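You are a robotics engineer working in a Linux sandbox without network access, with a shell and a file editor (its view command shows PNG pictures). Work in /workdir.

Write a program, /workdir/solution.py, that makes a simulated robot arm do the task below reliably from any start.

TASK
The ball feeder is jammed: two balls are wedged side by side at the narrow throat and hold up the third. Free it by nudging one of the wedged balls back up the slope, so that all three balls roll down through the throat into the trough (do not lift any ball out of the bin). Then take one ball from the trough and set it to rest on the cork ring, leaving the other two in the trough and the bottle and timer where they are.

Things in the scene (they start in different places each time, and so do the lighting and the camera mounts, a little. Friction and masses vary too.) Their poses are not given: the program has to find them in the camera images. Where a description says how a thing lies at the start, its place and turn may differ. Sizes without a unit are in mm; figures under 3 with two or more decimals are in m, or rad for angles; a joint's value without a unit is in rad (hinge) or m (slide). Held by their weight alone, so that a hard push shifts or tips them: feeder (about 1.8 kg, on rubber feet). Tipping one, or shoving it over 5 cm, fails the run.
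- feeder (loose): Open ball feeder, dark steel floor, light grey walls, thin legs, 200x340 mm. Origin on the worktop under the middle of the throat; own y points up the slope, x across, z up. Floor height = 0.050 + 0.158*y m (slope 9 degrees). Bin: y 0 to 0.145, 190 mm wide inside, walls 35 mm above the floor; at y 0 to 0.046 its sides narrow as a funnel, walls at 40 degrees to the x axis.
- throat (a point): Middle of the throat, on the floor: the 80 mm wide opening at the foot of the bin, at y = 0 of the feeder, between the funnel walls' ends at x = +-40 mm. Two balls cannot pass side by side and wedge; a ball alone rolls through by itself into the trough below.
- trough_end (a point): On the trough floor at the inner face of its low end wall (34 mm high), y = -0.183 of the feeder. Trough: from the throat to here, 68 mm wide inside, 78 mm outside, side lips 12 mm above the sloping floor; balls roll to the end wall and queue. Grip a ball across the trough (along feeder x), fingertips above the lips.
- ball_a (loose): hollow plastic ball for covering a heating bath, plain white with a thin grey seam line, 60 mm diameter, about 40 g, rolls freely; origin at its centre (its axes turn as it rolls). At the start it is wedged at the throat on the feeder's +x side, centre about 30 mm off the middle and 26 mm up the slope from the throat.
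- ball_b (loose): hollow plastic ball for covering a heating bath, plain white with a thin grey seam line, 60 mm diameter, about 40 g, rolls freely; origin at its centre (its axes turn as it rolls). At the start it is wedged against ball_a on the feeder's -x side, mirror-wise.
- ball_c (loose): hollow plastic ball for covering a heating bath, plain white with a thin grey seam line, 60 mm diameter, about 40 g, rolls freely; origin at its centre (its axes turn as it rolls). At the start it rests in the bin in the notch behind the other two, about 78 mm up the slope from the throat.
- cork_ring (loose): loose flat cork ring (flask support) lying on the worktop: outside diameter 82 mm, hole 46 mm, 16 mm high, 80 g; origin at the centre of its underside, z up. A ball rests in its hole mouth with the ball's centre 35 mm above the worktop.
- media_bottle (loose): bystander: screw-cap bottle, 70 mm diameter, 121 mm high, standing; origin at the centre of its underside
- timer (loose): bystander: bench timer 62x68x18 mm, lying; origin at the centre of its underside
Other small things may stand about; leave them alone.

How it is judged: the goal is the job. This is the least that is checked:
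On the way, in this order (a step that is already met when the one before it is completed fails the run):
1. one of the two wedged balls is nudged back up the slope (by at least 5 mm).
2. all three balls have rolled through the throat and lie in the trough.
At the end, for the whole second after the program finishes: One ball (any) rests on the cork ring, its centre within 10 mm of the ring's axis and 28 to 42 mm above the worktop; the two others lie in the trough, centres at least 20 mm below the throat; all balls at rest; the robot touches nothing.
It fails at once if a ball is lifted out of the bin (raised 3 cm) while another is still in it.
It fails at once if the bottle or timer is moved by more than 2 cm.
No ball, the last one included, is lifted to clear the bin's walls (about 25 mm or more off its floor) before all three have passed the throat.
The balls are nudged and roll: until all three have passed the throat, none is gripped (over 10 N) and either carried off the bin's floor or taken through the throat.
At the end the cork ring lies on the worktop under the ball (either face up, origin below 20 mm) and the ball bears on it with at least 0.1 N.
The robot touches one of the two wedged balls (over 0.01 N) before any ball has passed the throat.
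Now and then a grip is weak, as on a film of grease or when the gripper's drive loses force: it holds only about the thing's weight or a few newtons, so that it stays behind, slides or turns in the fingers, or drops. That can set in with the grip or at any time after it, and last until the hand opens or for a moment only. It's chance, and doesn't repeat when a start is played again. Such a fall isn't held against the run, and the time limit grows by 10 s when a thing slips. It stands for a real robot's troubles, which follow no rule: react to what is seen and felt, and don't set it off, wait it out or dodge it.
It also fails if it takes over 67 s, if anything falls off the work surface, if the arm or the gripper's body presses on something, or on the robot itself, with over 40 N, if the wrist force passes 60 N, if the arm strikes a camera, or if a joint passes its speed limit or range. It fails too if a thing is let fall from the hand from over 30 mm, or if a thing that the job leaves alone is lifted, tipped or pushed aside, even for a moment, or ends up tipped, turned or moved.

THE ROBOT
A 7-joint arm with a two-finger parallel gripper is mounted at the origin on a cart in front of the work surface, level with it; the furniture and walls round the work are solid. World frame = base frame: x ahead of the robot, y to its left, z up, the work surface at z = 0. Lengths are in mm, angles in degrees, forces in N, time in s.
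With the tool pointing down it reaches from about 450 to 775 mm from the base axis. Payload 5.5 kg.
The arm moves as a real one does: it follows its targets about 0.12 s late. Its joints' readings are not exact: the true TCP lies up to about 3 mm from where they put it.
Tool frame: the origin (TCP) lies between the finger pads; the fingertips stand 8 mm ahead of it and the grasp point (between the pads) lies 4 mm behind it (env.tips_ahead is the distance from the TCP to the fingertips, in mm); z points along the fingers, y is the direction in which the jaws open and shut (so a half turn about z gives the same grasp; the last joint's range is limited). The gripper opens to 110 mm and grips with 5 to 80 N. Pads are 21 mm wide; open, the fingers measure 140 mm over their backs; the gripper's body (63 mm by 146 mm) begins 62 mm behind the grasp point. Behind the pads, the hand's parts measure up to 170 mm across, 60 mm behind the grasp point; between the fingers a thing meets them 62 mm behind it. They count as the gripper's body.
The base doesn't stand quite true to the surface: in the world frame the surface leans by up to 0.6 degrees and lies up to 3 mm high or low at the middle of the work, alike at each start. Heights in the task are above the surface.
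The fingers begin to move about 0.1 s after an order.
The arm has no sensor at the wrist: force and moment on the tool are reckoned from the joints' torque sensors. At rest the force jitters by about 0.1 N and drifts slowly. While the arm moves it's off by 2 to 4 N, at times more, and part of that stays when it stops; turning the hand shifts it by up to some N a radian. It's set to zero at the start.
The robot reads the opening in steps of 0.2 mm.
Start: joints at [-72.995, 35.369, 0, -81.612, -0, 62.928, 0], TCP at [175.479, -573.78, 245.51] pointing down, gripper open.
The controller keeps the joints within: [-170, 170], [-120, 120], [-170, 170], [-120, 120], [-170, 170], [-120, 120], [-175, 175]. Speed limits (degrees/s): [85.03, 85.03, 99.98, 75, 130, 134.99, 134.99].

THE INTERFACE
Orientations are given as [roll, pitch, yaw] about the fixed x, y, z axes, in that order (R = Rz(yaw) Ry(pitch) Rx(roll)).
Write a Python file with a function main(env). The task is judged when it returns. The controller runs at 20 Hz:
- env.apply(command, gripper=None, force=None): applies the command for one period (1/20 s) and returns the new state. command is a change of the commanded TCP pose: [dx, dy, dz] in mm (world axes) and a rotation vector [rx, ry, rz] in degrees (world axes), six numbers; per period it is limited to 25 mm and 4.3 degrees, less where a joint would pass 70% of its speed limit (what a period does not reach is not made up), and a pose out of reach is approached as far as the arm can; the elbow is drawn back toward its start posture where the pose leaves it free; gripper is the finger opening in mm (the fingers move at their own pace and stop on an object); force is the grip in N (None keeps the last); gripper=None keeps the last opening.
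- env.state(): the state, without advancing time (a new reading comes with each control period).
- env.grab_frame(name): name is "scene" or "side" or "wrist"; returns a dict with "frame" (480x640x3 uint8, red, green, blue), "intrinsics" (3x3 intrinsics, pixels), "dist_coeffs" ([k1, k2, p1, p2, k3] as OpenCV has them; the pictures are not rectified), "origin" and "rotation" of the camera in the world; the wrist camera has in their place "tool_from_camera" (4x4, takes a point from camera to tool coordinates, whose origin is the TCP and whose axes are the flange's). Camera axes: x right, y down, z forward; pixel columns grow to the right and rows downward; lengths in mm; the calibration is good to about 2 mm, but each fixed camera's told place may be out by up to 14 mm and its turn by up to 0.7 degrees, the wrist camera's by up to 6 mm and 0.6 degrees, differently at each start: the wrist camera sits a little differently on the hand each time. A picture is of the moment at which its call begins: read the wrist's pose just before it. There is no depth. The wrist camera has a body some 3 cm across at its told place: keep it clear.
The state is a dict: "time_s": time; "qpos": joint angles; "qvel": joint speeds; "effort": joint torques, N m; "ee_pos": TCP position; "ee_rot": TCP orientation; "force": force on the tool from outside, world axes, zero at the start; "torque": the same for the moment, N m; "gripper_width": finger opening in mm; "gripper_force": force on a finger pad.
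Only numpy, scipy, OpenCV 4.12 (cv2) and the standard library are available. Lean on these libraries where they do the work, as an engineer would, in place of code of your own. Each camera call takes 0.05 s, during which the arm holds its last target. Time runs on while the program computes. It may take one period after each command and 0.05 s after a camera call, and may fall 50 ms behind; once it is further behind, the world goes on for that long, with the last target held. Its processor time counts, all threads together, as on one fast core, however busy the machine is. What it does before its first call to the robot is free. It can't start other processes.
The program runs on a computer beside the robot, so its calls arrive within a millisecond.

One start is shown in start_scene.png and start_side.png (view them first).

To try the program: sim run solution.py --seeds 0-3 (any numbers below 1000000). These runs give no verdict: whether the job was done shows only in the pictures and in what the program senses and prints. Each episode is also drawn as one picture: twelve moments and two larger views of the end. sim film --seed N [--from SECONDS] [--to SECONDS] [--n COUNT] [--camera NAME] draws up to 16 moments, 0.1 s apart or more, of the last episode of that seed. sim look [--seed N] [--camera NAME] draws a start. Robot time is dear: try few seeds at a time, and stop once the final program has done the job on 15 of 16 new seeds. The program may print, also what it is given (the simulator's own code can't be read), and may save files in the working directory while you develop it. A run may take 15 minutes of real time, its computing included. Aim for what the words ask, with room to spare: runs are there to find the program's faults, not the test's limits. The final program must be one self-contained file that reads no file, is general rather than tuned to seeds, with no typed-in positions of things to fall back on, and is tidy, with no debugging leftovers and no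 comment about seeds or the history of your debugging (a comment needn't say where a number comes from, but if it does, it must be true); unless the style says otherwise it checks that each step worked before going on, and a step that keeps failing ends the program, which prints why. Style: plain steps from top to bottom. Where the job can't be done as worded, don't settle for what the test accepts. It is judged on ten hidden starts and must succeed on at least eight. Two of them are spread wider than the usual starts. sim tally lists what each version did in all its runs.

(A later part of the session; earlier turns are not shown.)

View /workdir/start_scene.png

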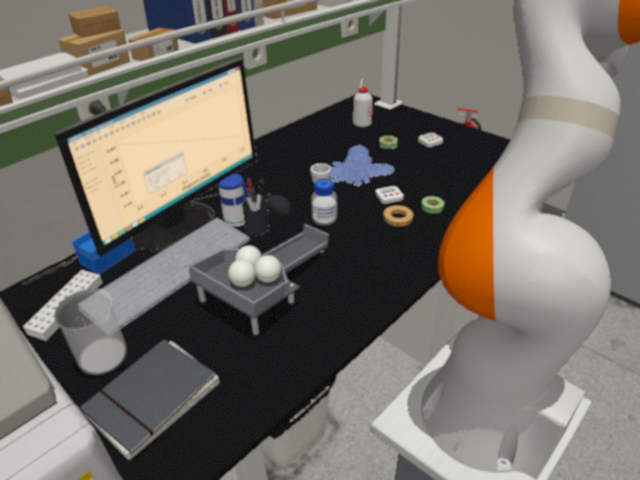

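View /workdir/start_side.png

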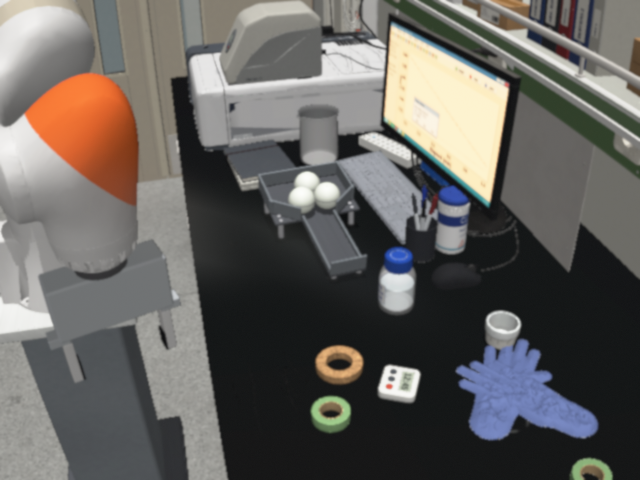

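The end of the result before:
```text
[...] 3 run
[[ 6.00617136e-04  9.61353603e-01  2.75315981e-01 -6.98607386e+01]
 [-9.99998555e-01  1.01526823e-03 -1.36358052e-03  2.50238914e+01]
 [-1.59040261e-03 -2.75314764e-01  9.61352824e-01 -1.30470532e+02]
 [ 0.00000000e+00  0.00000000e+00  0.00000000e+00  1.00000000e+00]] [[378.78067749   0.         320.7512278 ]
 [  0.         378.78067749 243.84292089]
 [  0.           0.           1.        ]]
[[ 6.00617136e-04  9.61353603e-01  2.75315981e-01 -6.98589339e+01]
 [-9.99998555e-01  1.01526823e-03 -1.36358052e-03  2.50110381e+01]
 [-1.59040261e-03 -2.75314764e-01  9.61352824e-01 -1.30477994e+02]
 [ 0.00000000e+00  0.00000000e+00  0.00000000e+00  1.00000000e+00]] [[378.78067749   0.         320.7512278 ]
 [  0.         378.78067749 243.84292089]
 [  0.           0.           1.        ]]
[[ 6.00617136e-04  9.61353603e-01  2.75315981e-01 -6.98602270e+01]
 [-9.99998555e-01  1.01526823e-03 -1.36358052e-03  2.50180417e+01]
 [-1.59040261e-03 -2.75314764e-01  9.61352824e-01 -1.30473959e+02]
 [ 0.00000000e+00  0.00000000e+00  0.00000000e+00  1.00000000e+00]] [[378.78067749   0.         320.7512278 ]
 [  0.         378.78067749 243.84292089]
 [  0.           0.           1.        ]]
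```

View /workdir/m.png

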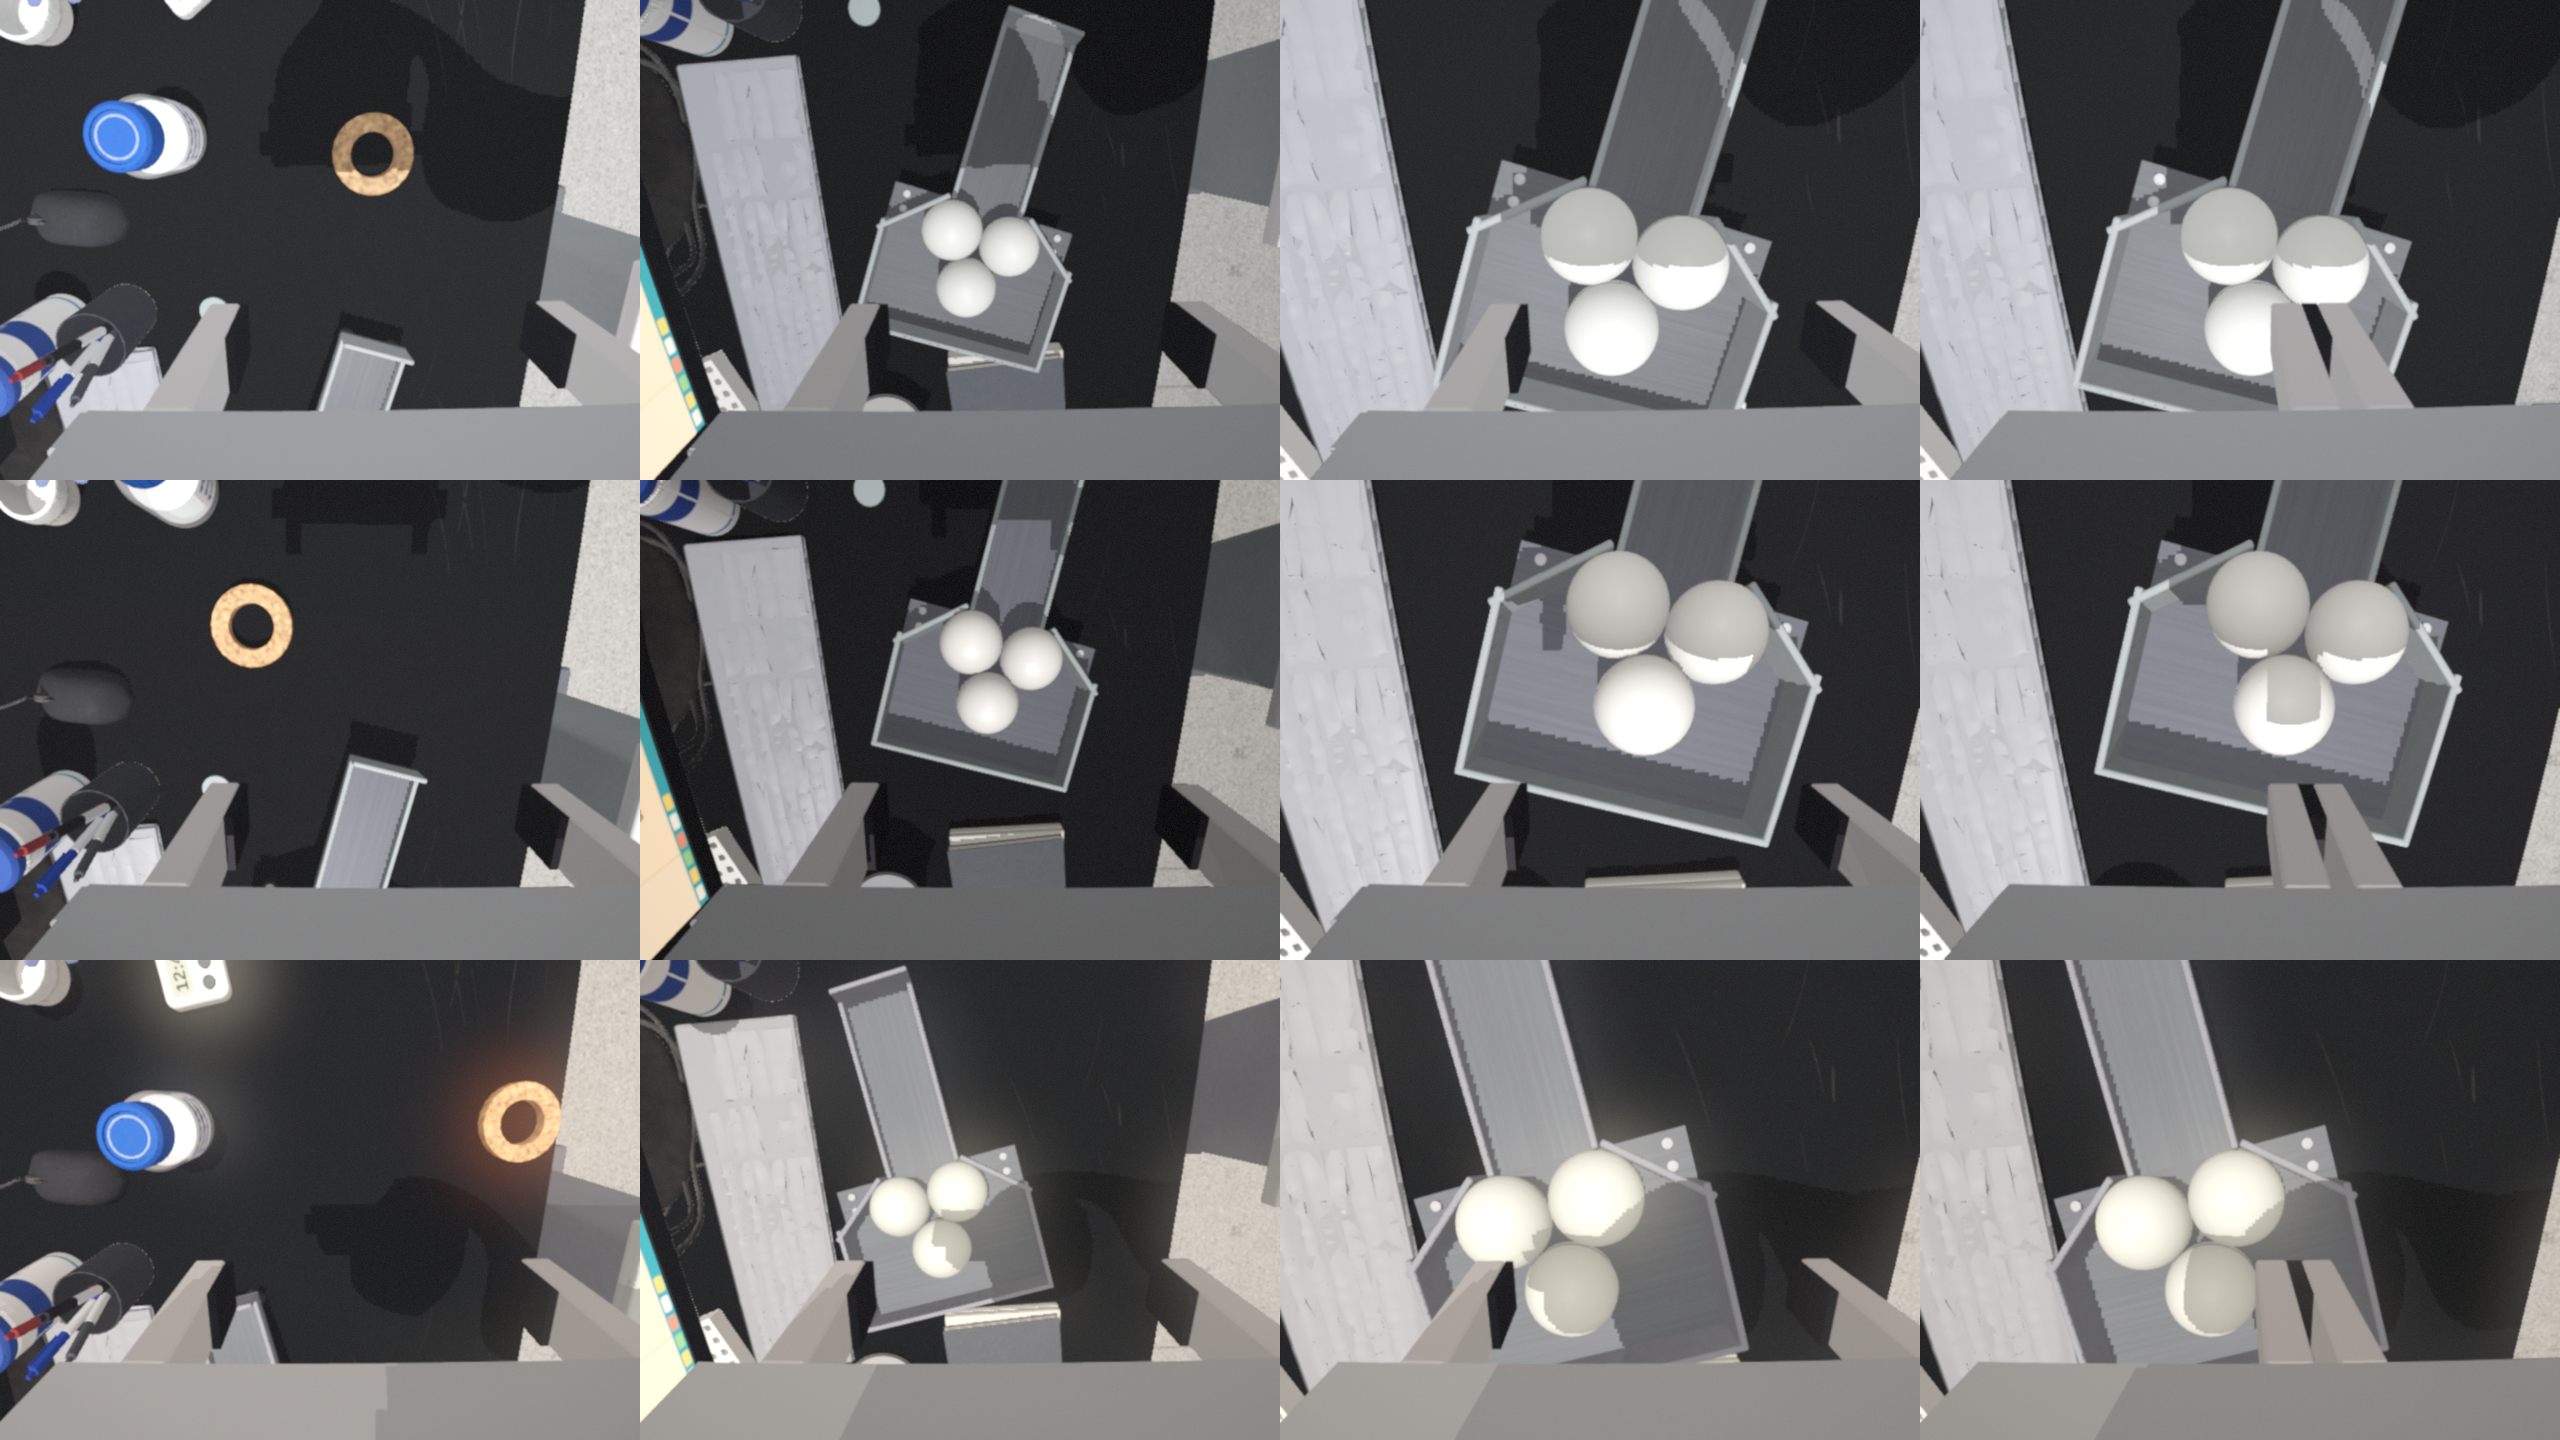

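```bash
cd /workdir; cat > z.py <<'E'
import pickle,glob,cv2,numpy as np
rows=[]
for f in sorted(glob.glob('d/surv*')):
    D=pickle.load(open(f,'rb'));r=[]
    for i,x0 in ((3,140),(3,490),(6,330)):
        fr=D[i][2];im=cv2.resize(fr['frame'][280:420,x0:x0+150,::-1],None,fx=4,fy=4,interpolation=cv2.INTER_CUBIC)
        im=(255*(im/255.)**.6).astype('u1')
        T=np.linalg.inv(fr['tool_from_camera']);w=D[i][1]['gripper_width']/2
        P=np.array([[x,s*(w+y),z,1] for x in(-10.5,10.5) for s in(-1,1) for y,z in((0,8),(0,-16),(15,8))])@T.T
        uv=cv2.projectPoints(P[:,:3].copy(),np.zeros(3),np.zeros(3),fr['intrinsics'],fr['dist_coeffs'])[0][:,0]
        for u,v in uv: cv2.circle(im,(int((u-x0+.5)*4),int((v-280+.5)*4)),3,(0,0,255),-1)
        r.append(im)
    rows.append(np.hstack(r))
cv2.imwrite('m.png',np.vstack(rows))
E
python3 z.py
```

View /workdir/m.png

View /workdir/pics/film_4_0.png

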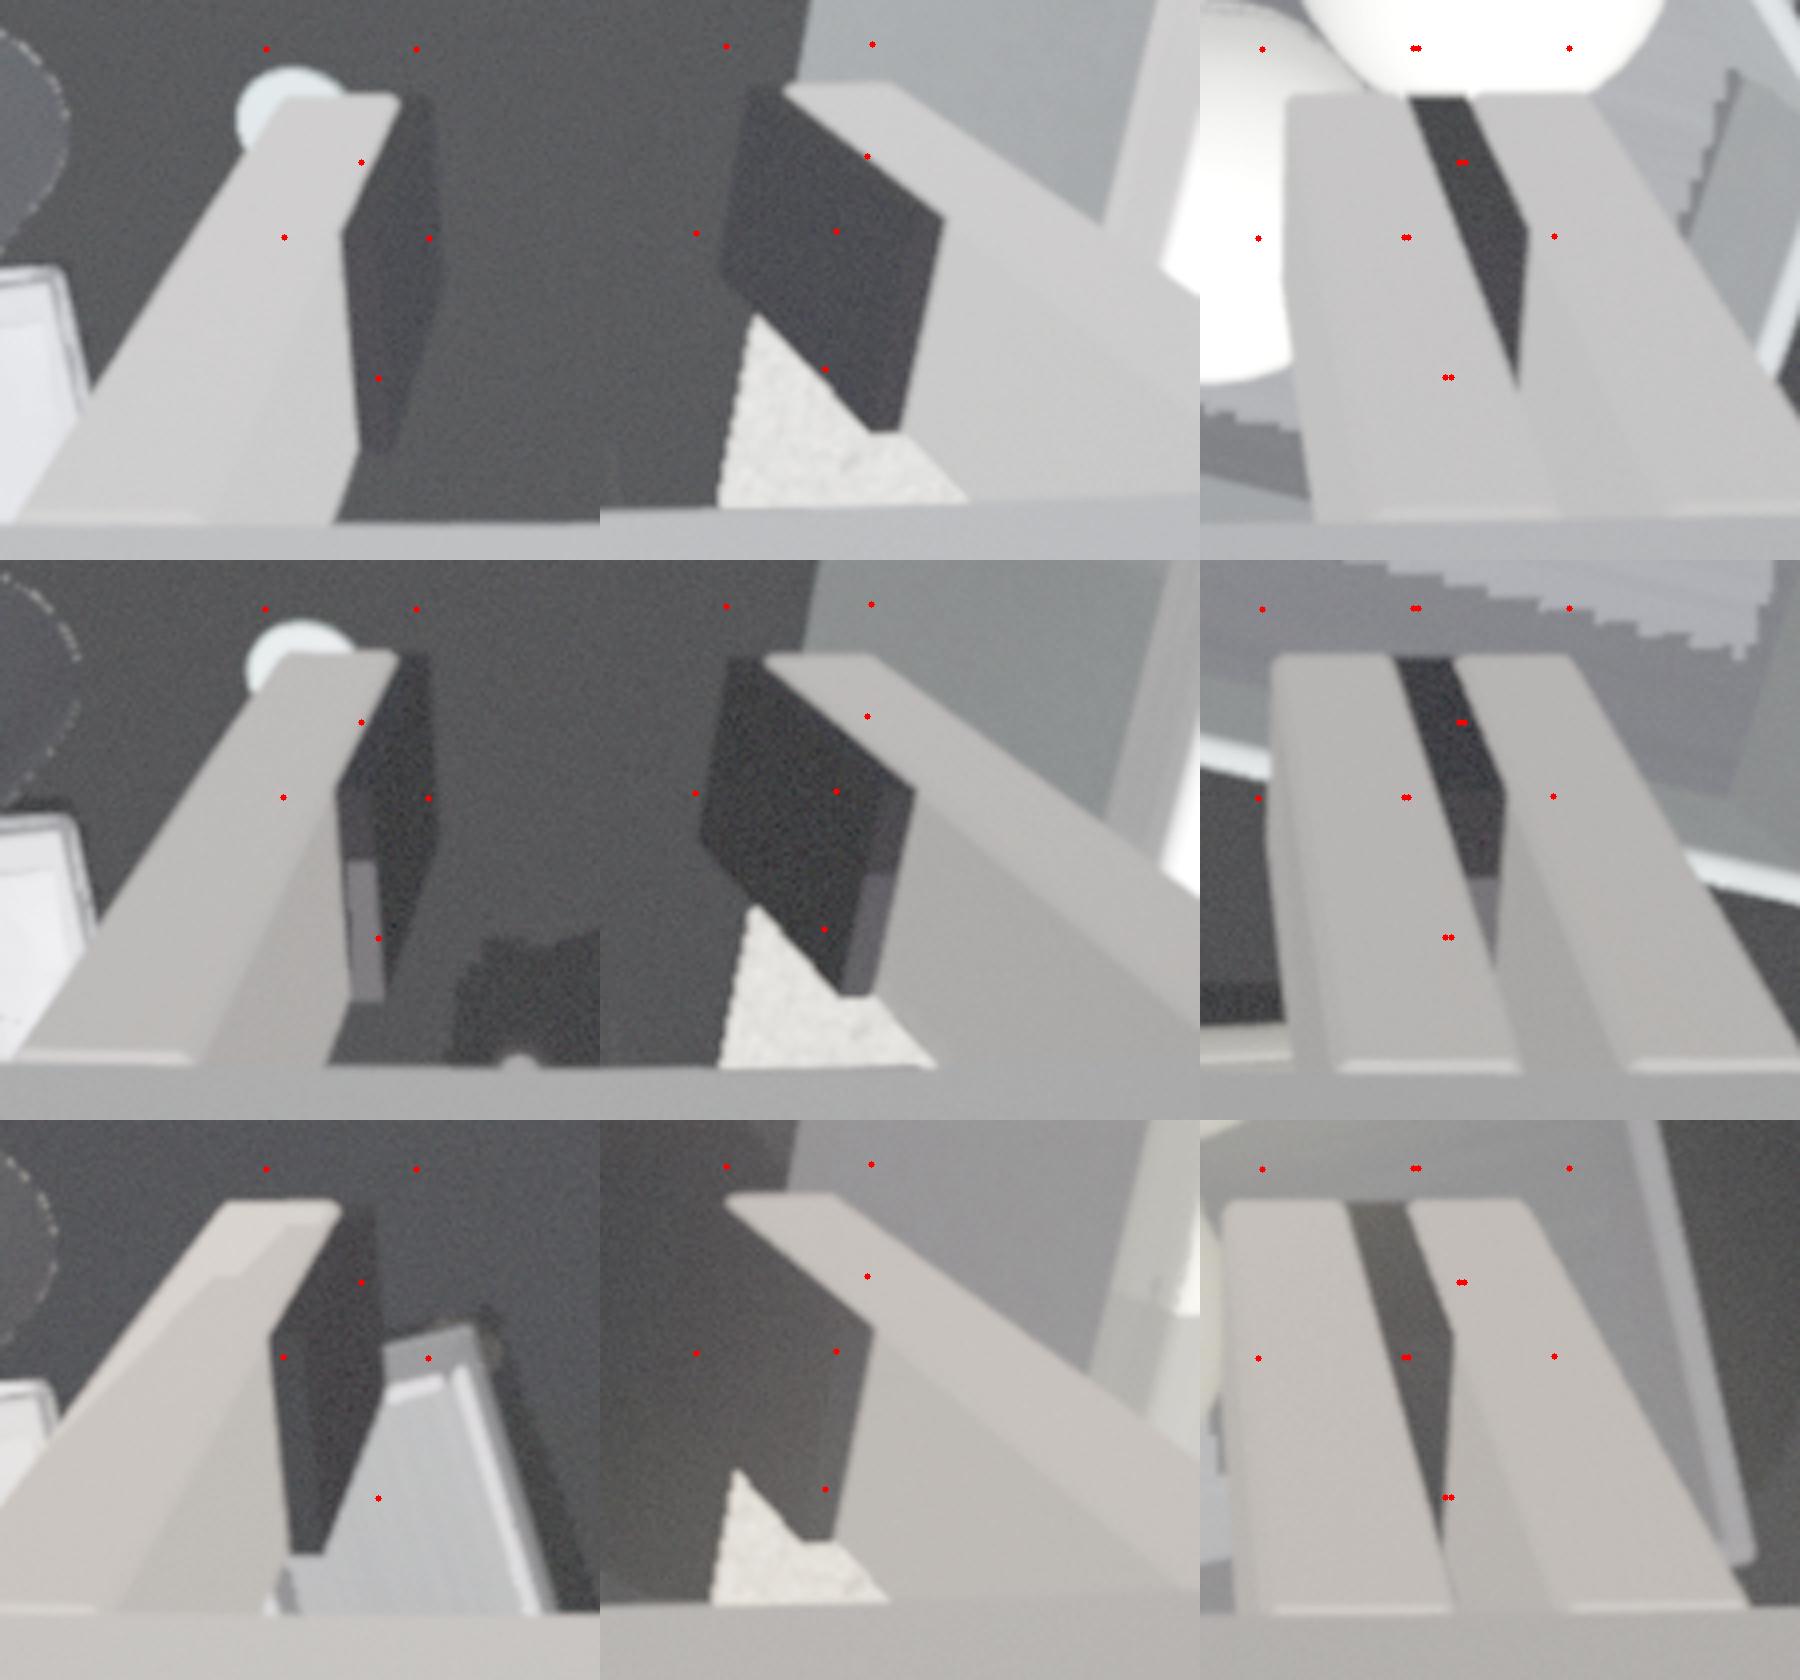

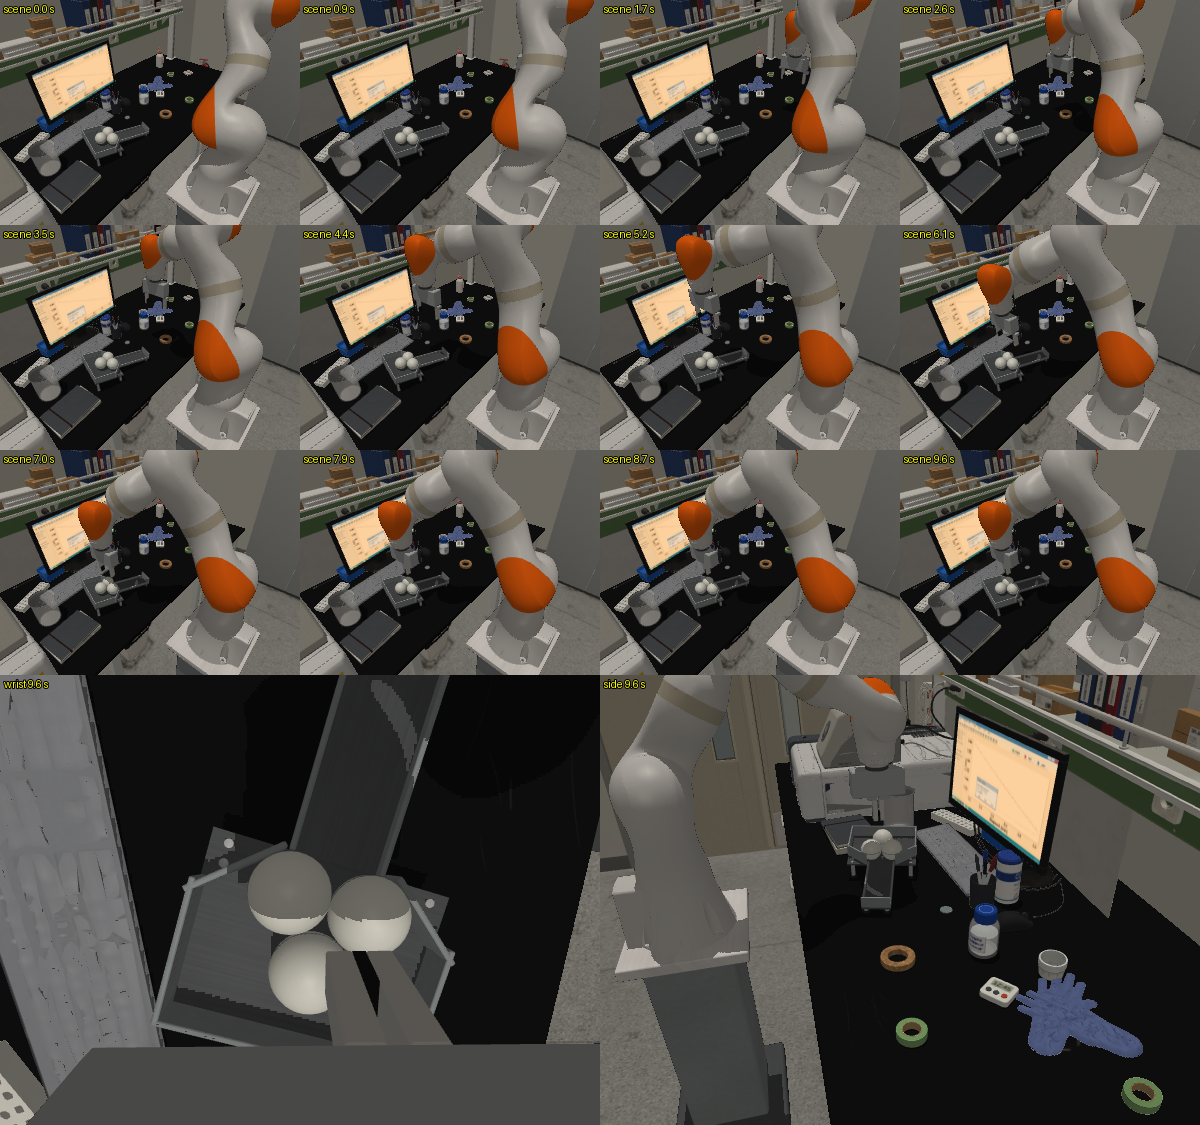

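```bash
cd /workdir; cat > vis.py <<'E'
"""Free the jammed ball feeder, then set one ball on the cork ring. Units: mm, degrees, N, s."""
import cv2
import numpy as np
from scipy import ndimage, optimize
from scipy.spatial.transform import Rotation

cv2.setNumThreads(1)

BALL_R = 30.0
RING_R, RING_H, SEAT_H = 41.0, 16.0, 35.0
BOTTLE_R, BOTTLE_H = 35.0, 121.0
THROAT_H, SLOPE, WALL_H = 50.0, 0.158, 35.0
TROUGH_HALF, TROUGH_END, LIP_H = 39.0, -183.0, 12.0
JAM = np.array([[30.0, 26.0], [-30.0, 26.0], [0.0, 78.0]])  # ball centres in the feeder's frame
PAD_HALF, PAD_THICK, PAD_TOP, GRASP_BACK = 10.5, 3.0, -16.0, 4.0
FULL_OPEN = 110.0
UP = np.array([0.0, 0.0, 1.0])


class Failed(Exception):
    """A step did not work; the message says why."""


def unit(v):
    return v / np.linalg.norm(v, axis=-1, keepdims=True)


def matrix(roll_pitch_yaw):
    return Rotation.from_euler("xyz", roll_pitch_yaw, degrees=True).as_matrix()


def circle(n):
    angles = np.linspace(0, 2 * np.pi, n, endpoint=False)
    return np.c_[np.cos(angles), np.sin(angles), np.zeros(n)]


# ---------------------------------------------------------------- seeing

class View:
    """An undistorted picture and the pose of the camera that took it."""

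    def __init__(self, shot, rotation, origin):
        self.K, self.R, self.origin = np.array(shot["intrinsics"]), rotation, np.array(origin)
        self.rgb = cv2.undistort(shot["frame"], self.K, np.array(shot["dist_coeffs"]))
        self.hsv = cv2.cvtColor(self.rgb, cv2.COLOR_RGB2HSV)
        self.grey = cv2.GaussianBlur(self.rgb.astype(np.float32).mean(axis=2), (0, 0), 0.7)

    def project(self, points):
        p = (points - self.origin) @ self.R @ self.K.T
        return p[..., :2] / p[..., 2:]

    def ray(self, pixel):
        return unit(self.R @ np.linalg.solve(self.K, [*pixel, 1.0]))

    def at_height(self, pixel, z):
        ray = self.ray(pixel)
        return self.origin + ray * (z - self.origin[2]) / ray[2]

    def mm_per_pixel(self, point):
        return (point - self.origin) @ self.R[:, 2] / self.K[0, 0]

    def contrast(self, points, outward, reach=1.0):
        """Drop in brightness across an outline, `reach` pixels to each side of each of its points."""
        pixels = self.project(points)
        step = reach * unit(self.project(points + 0.1 * outward) - pixels)
        inner, outer = (ndimage.map_coordinates(self.grey, p.T[::-1], order=1, mode="nearest")
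                        for p in (pixels - step, pixels + step))
        return inner - outer

    def fit(self, outline, span, steps):
        """The three parameters, each within about +-span, that lay outline(parameters) on the picture's edges."""
        def cost(p, reach):
            drop = self.contrast(*outline(p), reach)
            return -np.mean(drop / np.sqrt(np.abs(drop) + 10))

        start = optimize.brute(cost, [(-span, span)] * 3, args=(2.0,), Ns=steps, finish=None)
        simplex = start + np.vstack([np.zeros(3), np.eye(3) * span / steps])
        return optimize.minimize(cost, start, args=(1.0,), method="Nelder-Mead",
                                 options={"initial_simplex": simplex, "xatol": 0.05, "fatol": 0.01}).x

    def blobs(self, low, high):
        """Centre pixel and longest side of every patch with a colour in this HSV range."""
        mask = cv2.morphologyEx(cv2.inRange(self.hsv, low, high), cv2.MORPH_CLOSE, np.ones((3, 3), np.uint8))
        contours, _ = cv2.findContours(mask, cv2.RETR_EXTERNAL, cv2.CHAIN_APPROX_SIMPLE)
        boxes = [cv2.minAreaRect(c) for c in contours if cv2.contourArea(c) > 60]
        return [(centre, max(size)) for centre, size, _ in boxes]


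def wrist_mount(shot):
    """tool_from_camera, shifted so that the open fingers' dark pads fall where the picture shows them."""
    mount = np.array(shot["tool_from_camera"])
    view = View(shot, mount[:3, :3], mount[:3, 3])
    points, outward = [], []
    for side in (-1, 1):
        y = side * (FULL_OPEN / 2 + PAD_THICK)
        for t in np.linspace(0.05, 0.95, 16):
            points += [[-PAD_HALF, y, PAD_TOP + 22 * t], [PAD_HALF * (2 * t - 1), y, PAD_TOP]]
            outward += [[0, -side, 0]] * 2
    points, outward = np.array(points), np.array(outward)
    shift = view.fit(lambda p: (points - p, outward), span=7.0, steps=10)
    if np.mean(view.contrast(points - shift, outward) > 5) < 0.8:
        raise Failed("the finger pads were not found in the wrist picture")
    mount[:3, 3] += shift
    return mount


def ball_outline(view, centre):
    """The points at which the camera's rays graze a ball, and their outward directions."""
    distance = np.linalg.norm(centre - view.origin)
    axis = (centre - view.origin) / distance
    across = unit(np.cross(axis, view.R[:, 1]))
    outward = circle(48)[:, :2] @ [across, np.cross(axis, across)]
    sine = BALL_R / distance
    return centre + BALL_R * (np.sqrt(1 - sine ** 2) * outward - sine * axis), outward


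def find_balls(view, low, high):
    """Centres of the white balls seen between two heights; a ball's size in the picture gives its distance."""
    focal = view.K[0, 0]
    ahead = (view.K[0, 2], view.K[1, 2])
    near, far = (np.linalg.norm(view.at_height(ahead, z) - view.origin) for z in (high, low))
    circles = cv2.HoughCircles(view.grey.astype(np.uint8), cv2.HOUGH_GRADIENT, 1, 0.5 * focal * BALL_R / far,
                               param1=40, param2=14, minRadius=int(0.75 * focal * BALL_R / far),
                               maxRadius=int(1.3 * focal * BALL_R / near) + 1)
    balls = []
    for u, v, radius in [] if circles is None else circles[0]:
        disc = view.hsv[max(int(v - radius / 2), 0):int(v + radius / 2), max(int(u - radius / 2), 0):int(u + radius / 2)]
        if not disc.size or np.percentile(disc[..., 2], 20) < 110 or np.median(disc[..., 1]) > 70:
            continue
        ray = view.ray((u, v))
        distance = BALL_R * np.hypot(focal / radius, 1) / (ray @ view.R[:, 2]) ** 1.5
        guess = view.origin + ray * distance
        if not low - 0.15 * distance < guess[2] < high + 0.15 * distance:
            continue
        axes = view.mm_per_pixel(guess) * np.array([view.R[:, 0], view.R[:, 1], ray * distance / BALL_R])
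        centre = guess + view.fit(lambda p: ball_outline(view, guess + p @ axes), 1 + radius / 15, 4) @ axes
        seen = np.mean(view.contrast(*ball_outline(view, centre)) > 5)
        balls.append((seen, centre))
    kept = []
    for seen, centre in sorted(balls, key=lambda b: -b[0]):
        if seen > 0.3 and low < centre[2] < high and all(np.linalg.norm(centre - k[1]) > 1.5 * BALL_R for k in kept):
            kept.append((seen,centre))
    return kept
E
cat > t.py <<'E'
from vis import *
import pickle,glob,time
np.set_printoptions(precision=1,suppress=True)
def mk(n,s,f,M):
    if n!='wrist': return View(f,matrix(f['rotation']),f['origin'])
    R=matrix(s['ee_rot']);return View(f,R@M[:3,:3],s['ee_pos']+R@M[:3,3])
if __name__=='__main__':
  for f in sorted(glob.glob('d/surv*')):
    D=pickle.load(open(f,'rb'))
    for i in (2,3,4,5):
        t=time.time();M=wrist_mount(D[i][2]);print(M[:3,3]-D[i][2]['tool_from_camera'][:3,3],time.time()-t)
    for i in (0,1,3,4,5,6):
        v=mk(*D[i],M);t=time.time();B=find_balls(v,*((10,110) if i>1 else (0,160)));print(D[i][0],round(time.time()-t,2),[(round(float(a),2),b) for a,b in B])
E
python3 t.py
```

```text
[-3.5  1.8  4.8] 0.3770880699157715
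[-3.5  1.8  4.8] 0.33208584785461426
[-3.5  1.8  4.8] 0.32896900177001953
[-3.5  1.8  4.8] 0.31670403480529785
scene 1.84 [(1.0, array([595.7, 143.9,  46. ])), (0.96, array([508.1, 123.3,  80.2])), (0.83, array([ 587.2, -371.6,   76.1])), (0.75, array([516.8, 434.9, 151.7]))]
side 1.45 [(0.98, array([575.6, 169. ,  62.1])), (0.96, array([513.7, 178.4,  66.9])), (0.96, array([ 766.1, -236.3,  107.2])), (0.9, array([ 742.5, -508.9,  105.4])), (0.9, array([ 650.5, -470.5,   25. ])), (0.83, array([545.9, 150.3, 106.6])), (0.83, array([ 636.4, -415.4,  155.7])), (0.58, array([ 389.8, 1448.6,   36.9]))]
wrist 1.71 [(0.71, array([ 677.3, -302.9,   65.1])), (0.44, array([503.7, -49.2,  16.8])), (0.42, array([ 276.2, -252.3,   33.8]))]
wrist 2.27 [(0.94, array([516.8, 137.1,  80.2])), (0.94, array([561.3, 180.7,  86.2])), (0.94, array([575.5, 119.2,  82.6])), (0.38, array([497.6, 251.8,  12.4])), (0.33, array([656.9, 370.6,  59.1])), (0.31, array([540.1,  65.9,  77.1]))]
wrist 1.97 [(0.96, array([573.9, 116.9,  87.3])), (0.94, array([515.9, 134.7,  86.1])), (0.94, array([559.6, 178.9,  90.9]))]
wrist 2.53 [(0.96, array([573.8, 116.9,  87.3])), (0.85, array([515.4, 135. ,  83.9])), (0.69, array([560.7, 181.5,  86.5]))]
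[-5.1  0.7  3.1] 0.3705422878265381
[-5.1  0.6  3.2] 0.34612488746643066
[-5.1  0.7  3.1] 0.3254725933074951
[-5.2  0.7  3.2] 0.3322126865386963
scene 1.74 [(1.0, array([546.1,  37.6,  14.6])), (1.0, array([821. , -64.2,  22.6])), (0.83, array([ 634.8, -231.7,  156.4])), (0.73, array([514.6, 467.1, 151.2]))]
side 1.59 [(0.98, array([ 759. , -501.6,  120.8])), (0.98, array([ 788.2, -216.2,  114.7])), (0.98, array([572.7, 112.8,  69.6])), (0.94, array([513.2, 140.6,  62.8])), (0.85, array([ 644.7, -501.8,  156.4])), (0.33, array([  92.1, -117.8,  134.6]))]
wrist 1.57 [(0.77, array([ 666.9, -413.3,   36.4])), (0.58, array([738.1, -78.2,  84.5])), (0.48, array([805.7, -62.6,  82.8]))]
wrist 1.11 [(1.0, array([555.2,  50.2,  80.2])), (0.98, array([539. , 109.4,  87.8])), (0.94, array([494.8,  66.8,  75.7])), (0.42, array([821.3, -86.8,  43.4]))]
wrist 2.2 [(1.0, array([539.7, 107.4,  93.3])), (1.0, array([555.7,  49.4,  85.1])), (0.92, array([496.4,  64.7,  83.8])), (0.31, array([704.6, 265.1,  15.9]))]
wrist 1.63 [(0.98, array([539.8, 107.3,  93.6])), (0.96, array([555.7,  49.4,  84.8])), (0.92, array([496.5,  64.8,  84.3]))]
[-2.6 -4.1  4.4] 0.2363901138305664
[-2.6 -4.1  4.4] 0.19918298721313477
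[-2.6 -4.1  4.4] 0.19589543342590332
[-2.6 -4.2  4.4] 0.1739943027496338
scene 0.83 [(1.0, array([610.2, 164.5,  62.6])), (0.98, array([817.2, -64.5,  39.6])), (0.92, array([595.9, 100.7,  51.7])), (0.88, array([ 705.6, -291.6,  117.2])), (0.81, array([548.7, 183.1, 153.7])), (0.79, array([682. , 389.8, 123.4]))]
side 0.78 [(0.98, array([ 789. , -224.3,   92.3])), (0.94, array([ 752.4, -520.1,  109.6])), (0.92, array([ 640.9, -475.9,   47.8])), (0.79, array([ 640.1, -395.1,  154.5]))]
wrist 0.79 [(0.69, array([ 661.2, -277.7,   91.1])), (0.44, array([629. , -14.6,  12.5])), (0.44, array([865.2, -95.2,  49.4])), (0.42, array([723.5, -65.6,  69.3]))]
wrist 0.79 [(1.0, array([564.5, 122.2,  79.7])), (1.0, array([625.5, 139.4,  75.3])), (0.96, array([580.5, 181.9,  86.5])), (0.46, array([625.5, -42.2, 103. ])), (0.44, array([822.4, -83.1,  48. ])), (0.31, array([747.6, 217.4,  21.6]))]
wrist 1.35 [(1.0, array([563.7, 120. ,  84.9])), (0.94, array([631.9, 141.9,  61.8])), (0.9, array([579.3, 177.3,  95.3])), (0.79, array([570.6, 129.7,  40.9]))]
wrist 1.35 [(1.0, array([580.5, 181.7,  89.2])), (1.0, array([563.7, 120. ,  84.9])), (0.94, array([624.1, 136.9,  82.2])), (0.73, array([572.2, 134. ,  31.2])), (0.38, array([595.4,  75.1,  93.1]))]
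```

```bash
cd /workdir; cat > t2.py <<'E'
from t import *
rows=[]
for f in sorted(glob.glob('d/surv*')):
    D=pickle.load(open(f,'rb'));M=wrist_mount(D[2][2]);r=[]
    for i in (0,1,4,6):
        v=mk(*D[i],M);t=time.time()
        g=np.clip(v.grey,0,255).astype('u1')
        if i<2:c=cv2.HoughCircles(g,cv2.HOUGH_GRADIENT_ALT,1,8,param1=80,param2=.5,minRadius=9,maxRadius=24)
        else:c=cv2.HoughCircles(g,cv2.HOUGH_GRADIENT_ALT,1.5,10,param1=80,param2=.5,minRadius=22,maxRadius=70)
        print(time.time()-t)
        im=v.rgb[...,::-1].copy()
        for u,w,rr in ([] if c is None else c[0]): cv2.circle(im,(int(u*16),int(w*16)),int(rr*16),(0,0,255),1,cv2.LINE_AA,4)
        if i==6:
            R=matrix(D[i][1]['ee_rot']);P=np.array([[-10.5,y,z] for y in(-15,-3,3,15) for z in (8,-16)])@R.T+D[i][1]['ee_pos']
            for u,w in v.project(P): cv2.circle(im,(round(u),round(w)),1,(0,255,0),-1)
        r.append(im)
    rows.append(np.hstack(r))
cv2.imwrite('m.png',np.vstack(rows))
E
python3 t2.py
```

View /workdir/m.png

```text
0.07947039604187012
0.07057857513427734
0.046835899353027344
0.03350949287414551
0.09041762351989746
0.08015084266662598
0.04689955711364746
0.03414487838745117
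0.08518576622009277
0.08236002922058105
0.04804205894470215
0.03586387634277344
```

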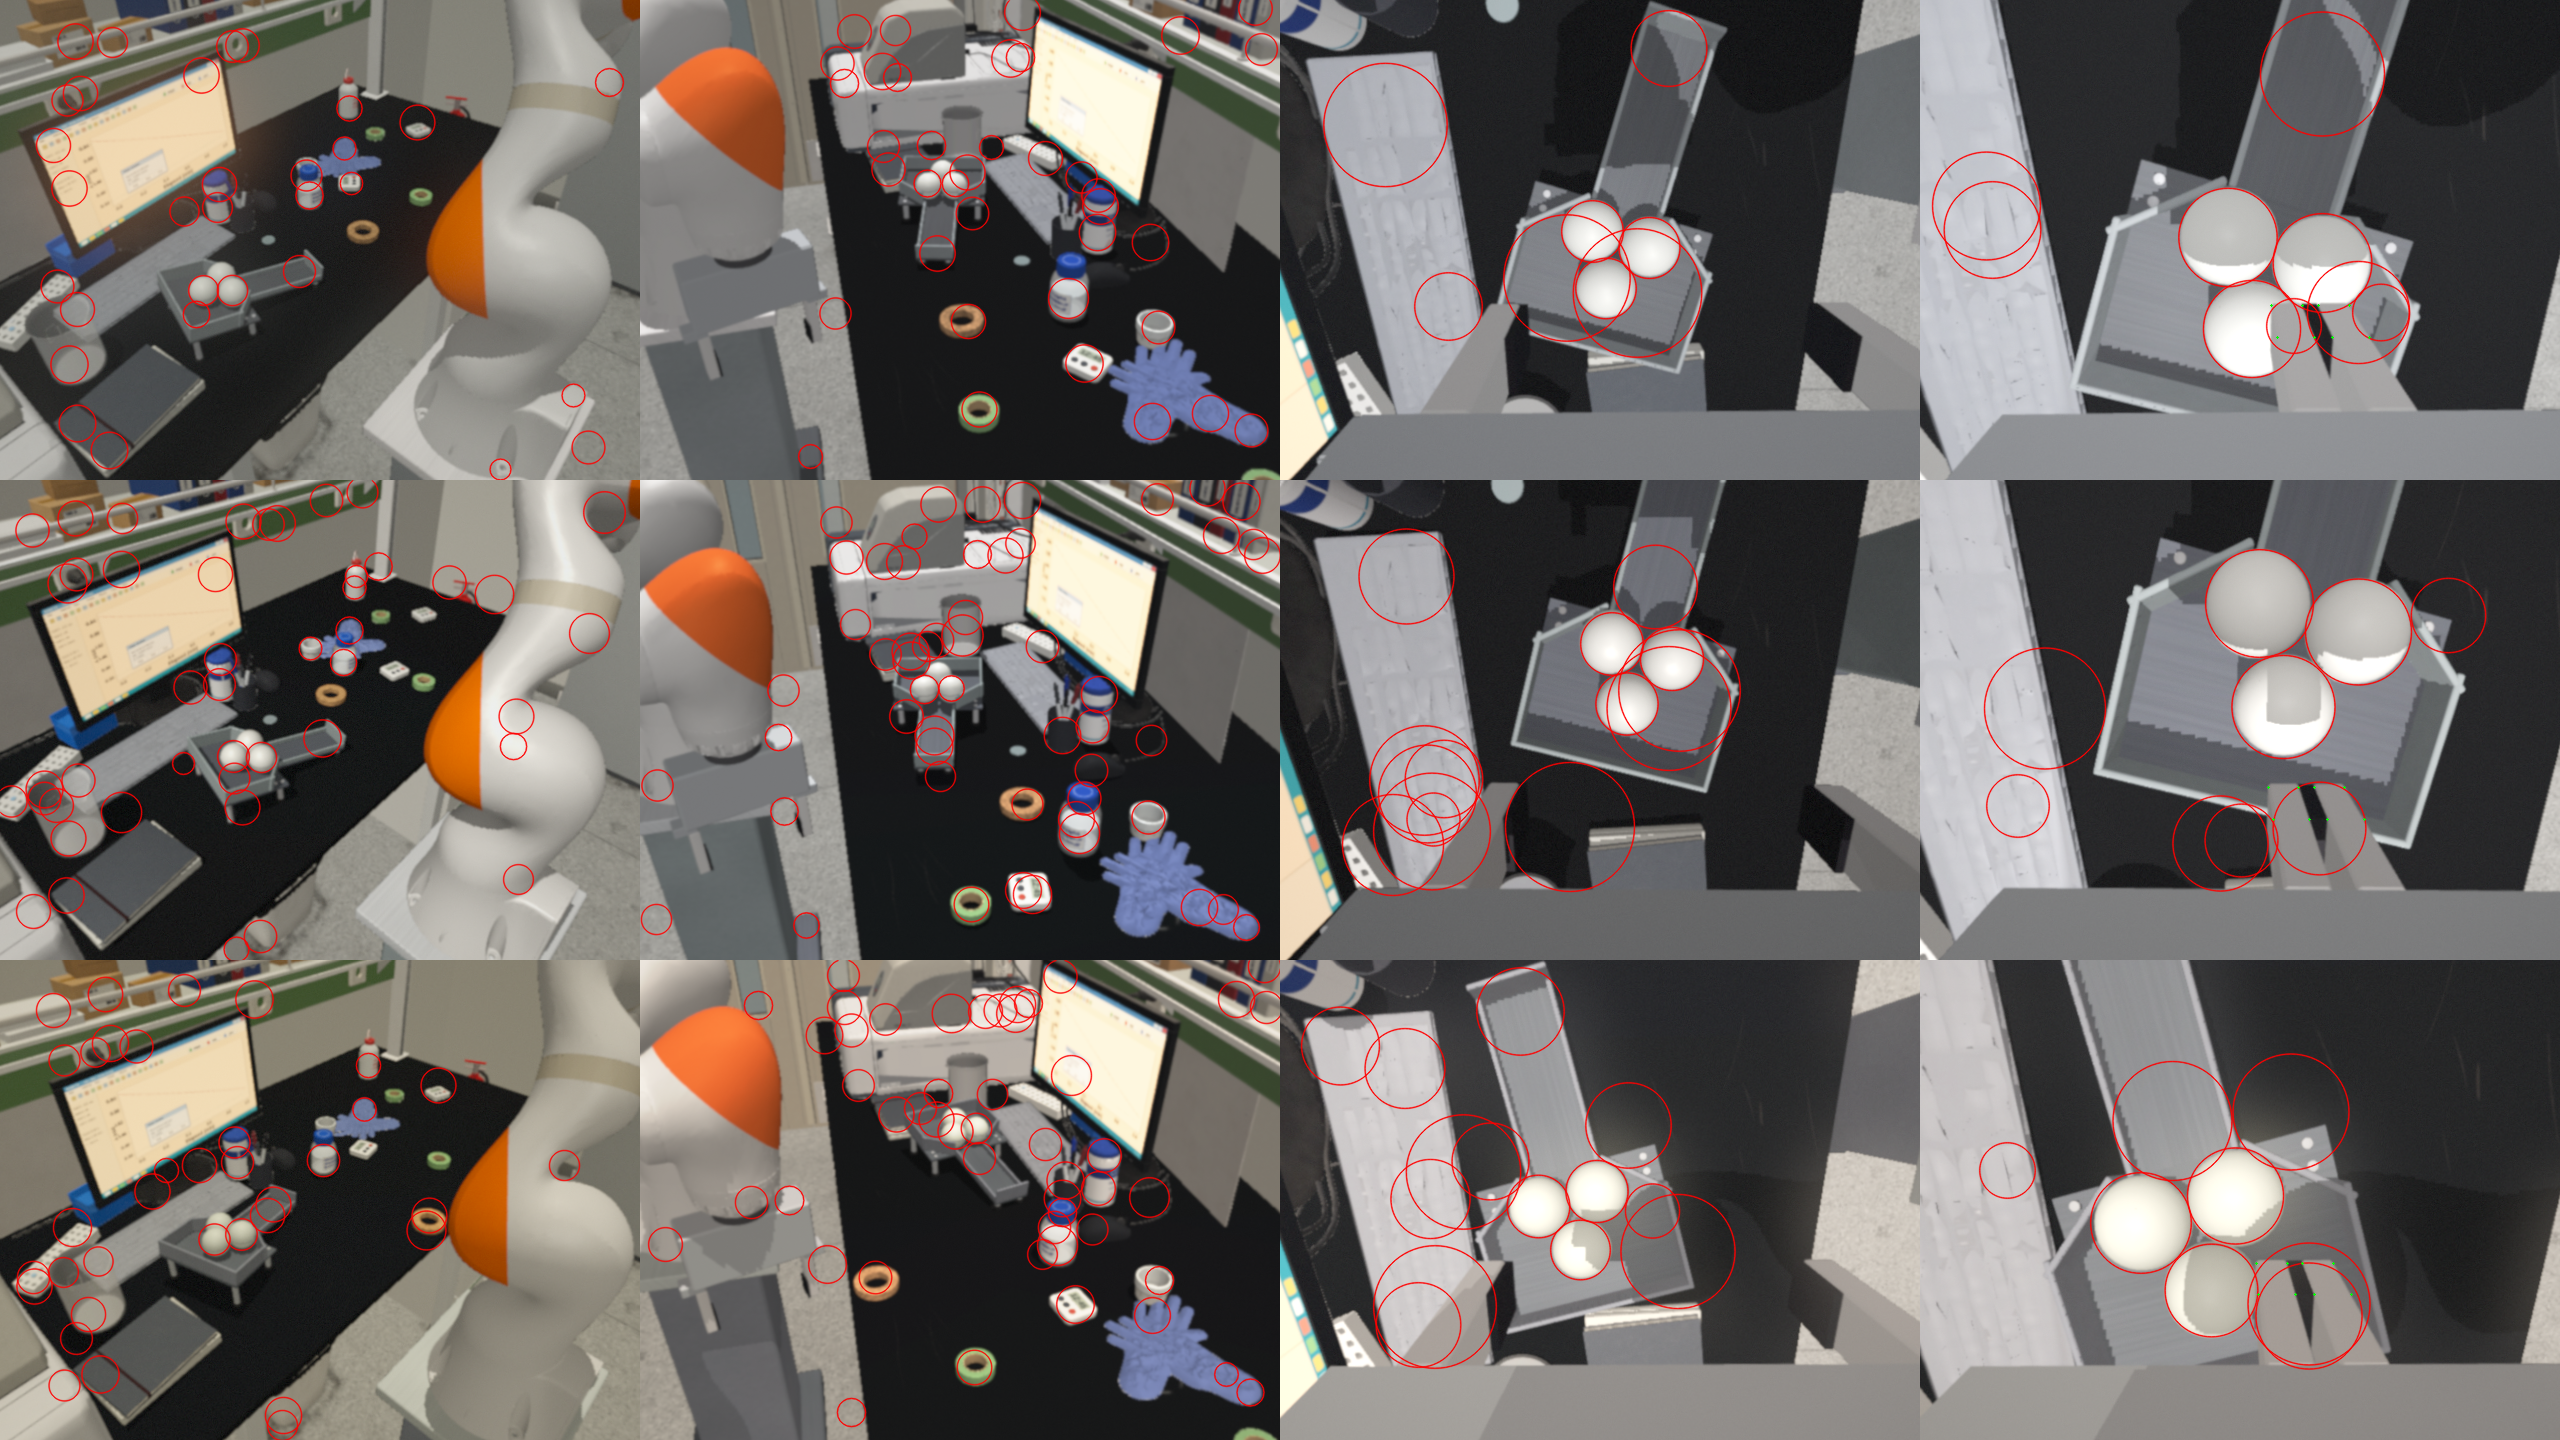

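```bash
cd /workdir; python3 - <<'E'
s=open('vis.py').read()
a=s.index('def find_balls')
s=s[:a]+'''def find_balls(view, low, high):
    """Centres of the white balls seen between two heights; a ball's size in the picture gives its distance."""
    focal = view.K[0, 0]
    near, far = (view.mm_per_pixel(view.at_height(view.K[:2, 2], z)) for z in (high, low))
    circles = cv2.HoughCircles(view.grey.astype(np.uint8), cv2.HOUGH_GRADIENT_ALT, 1.5 if far < 1.5 else 1, 8,
                               param1=80, param2=0.5,
                               minRadius=int(0.6 * BALL_R / far), maxRadius=int(1.5 * BALL_R / near))
    found = []
    for u, v, radius in [] if circles is None else circles[0]:
        ray = view.ray((u, v))
        distance = BALL_R * np.hypot(focal / radius, 1) / (ray @ view.R[:, 2]) ** 1.5
        guess = view.origin + ray * distance
        face = cv2.getRectSubPix(view.hsv, (int(radius), int(radius)), (float(u), float(v)))
        white = np.percentile(face[..., 2], 10) > 100 and np.median(face[..., 1]) < 60
        if not white or not low - 0.08 * distance < guess[2] < high + 0.08 * distance:
            continue
        axes = view.mm_per_pixel(guess) * np.array([view.R[:, 0], view.R[:, 1], ray * distance / BALL_R])
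        centre = guess + view.fit(lambda p: ball_outline(view, guess + p @ axes), span=1.5, steps=3) @ axes
        found.append((np.mean(view.contrast(*ball_outline(view, centre)) > 5), centre))
    balls = []
    for seen, centre in sorted(found, key=lambda f: -f[0]):
        if seen > 0.3 and low < centre[2] < high and all(np.linalg.norm(centre - b[1]) > 1.5 * BALL_R for b in balls):
            balls.append((seen,centre))
    return balls
'''
open('vis.py','w').write(s)
E
sed -i 's/for i in (2,3,4,5)/for i in (2,)/; s/(0,160)/(10,160)/' t.py; python3 t.py
```

```text
[-3.5  1.8  4.8] 0.33895230293273926
scene 0.54 [(1.0, array([595.8, 143.7,  45.9])), (0.98, array([ 811.6, -438.6,   14.4])), (0.96, array([506.8, 124.2,  81.8])), (0.83, array([ 583.9, -367.5,   79.1])), (0.75, array([515.1, 435.2, 153.5]))]
side 0.45 [(0.98, array([575.3, 167.6,  62.7])), (0.96, array([513.6, 178.1,  67. ])), (0.9, array([ 742.6, -508.8,  105.4])), (0.75, array([ 609.4, -553.4,   98.2]))]
wrist 0.12 [(0.67, array([ 672. , -302.9,   84.8])), (0.54, array([738.6, -72.1,  92.3]))]
wrist 0.2 [(0.94, array([516.9, 137.1,  80.4])), (0.94, array([575.5, 119.2,  82.7])), (0.94, array([561.3, 180.8,  85.9])), (0.35, array([814.6, 340. ,  38.5]))]
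wrist 0.33 [(0.96, array([573.9, 117. ,  87.2])), (0.94, array([559.6, 179. ,  90.9])), (0.94, array([515.9, 134.8,  86.1])), (0.35, array([704.9, 205.2,  94.1])), (0.33, array([626.1, 130.9,  92.7]))]
wrist 0.23 [(0.96, array([573.9, 117. ,  87.2])), (0.85, array([515.4, 135. ,  83.9])), (0.67, array([560.3, 176.1,  94. ]))]
[-5.1  0.7  3.1] 0.24571561813354492
scene 0.95 [(1.0, array([546.8,  37.1,  13.8])), (0.83, array([ 632.3, -229.2,  158.4])), (0.73, array([514.7, 467. , 151. ]))]
side 0.58 [(0.98, array([ 758.2, -502.9,  122.1])), (0.98, array([ 788.4, -215.7,  114.5])), (0.98, array([572.1, 109.6,  71.3])), (0.94, array([512.8, 138.2,  63.9])), (0.65, array([ 689.6, -404.4,   55.1])), (0.62, array([ 263.1, -149. ,   62.8]))]
wrist 0.17 [(0.6, array([737.7, -78.9,  85.7]))]
wrist 0.26 [(1.0, array([555.2,  50.2,  80.5])), (0.98, array([539.1, 109.4,  88. ])), (0.94, array([494.8,  66.8,  75.7])), (0.42, array([801.9, -16.2,  71.8])), (0.33, array([610.8,  67.2,  45.3]))]
wrist 0.19 [(1.0, array([539.7, 107.5,  93.5])), (0.98, array([555.7,  49.5,  85.1])), (0.92, array([496.4,  64.8,  83.9]))]
wrist 0.31 [(0.98, array([539.8, 107.3,  93.8])), (0.96, array([555.7,  49.4,  84.9])), (0.92, array([496.5,  64.9,  84.4])), (0.31, array([511. , 262. ,  22.8]))]
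[-2.6 -4.1  4.4] 0.2659003734588623
scene 0.58 [(1.0, array([608.6, 165.4,  64.2])), (0.92, array([595.9, 100.7,  51.7])), (0.88, array([804.4, 489. ,  48.8])), (0.73, array([526.1, 446.9, 152.8]))]
side 0.71 [(0.9, array([ 641.3, -475.1,   47. ])), (0.79, array([ 639.8, -395.6,  154.9])), (0.4, array([ 128.5, -151. ,  136.7]))]
wrist 0.12 [(0.69, array([ 663. , -277.2,   84.2]))]
wrist 0.28 [(1.0, array([564.5, 122.1,  80.1])), (1.0, array([625.6, 139.5,  75.2])), (0.96, array([580.5, 182.1,  86.3])), (0.38, array([650.6, 185.9,  42.3]))]
wrist 0.22 [(1.0, array([563.7, 120.1,  84.9])), (0.9, array([579.3, 177.4,  95.2])), (0.85, array([622.8, 136.1,  84.9]))]
wrist 0.19 [(1.0, array([580.5, 181.8,  89.2])), (1.0, array([563.7, 120.1,  84.9])), (0.94, array([624.1, 137. ,  82.1]))]
```

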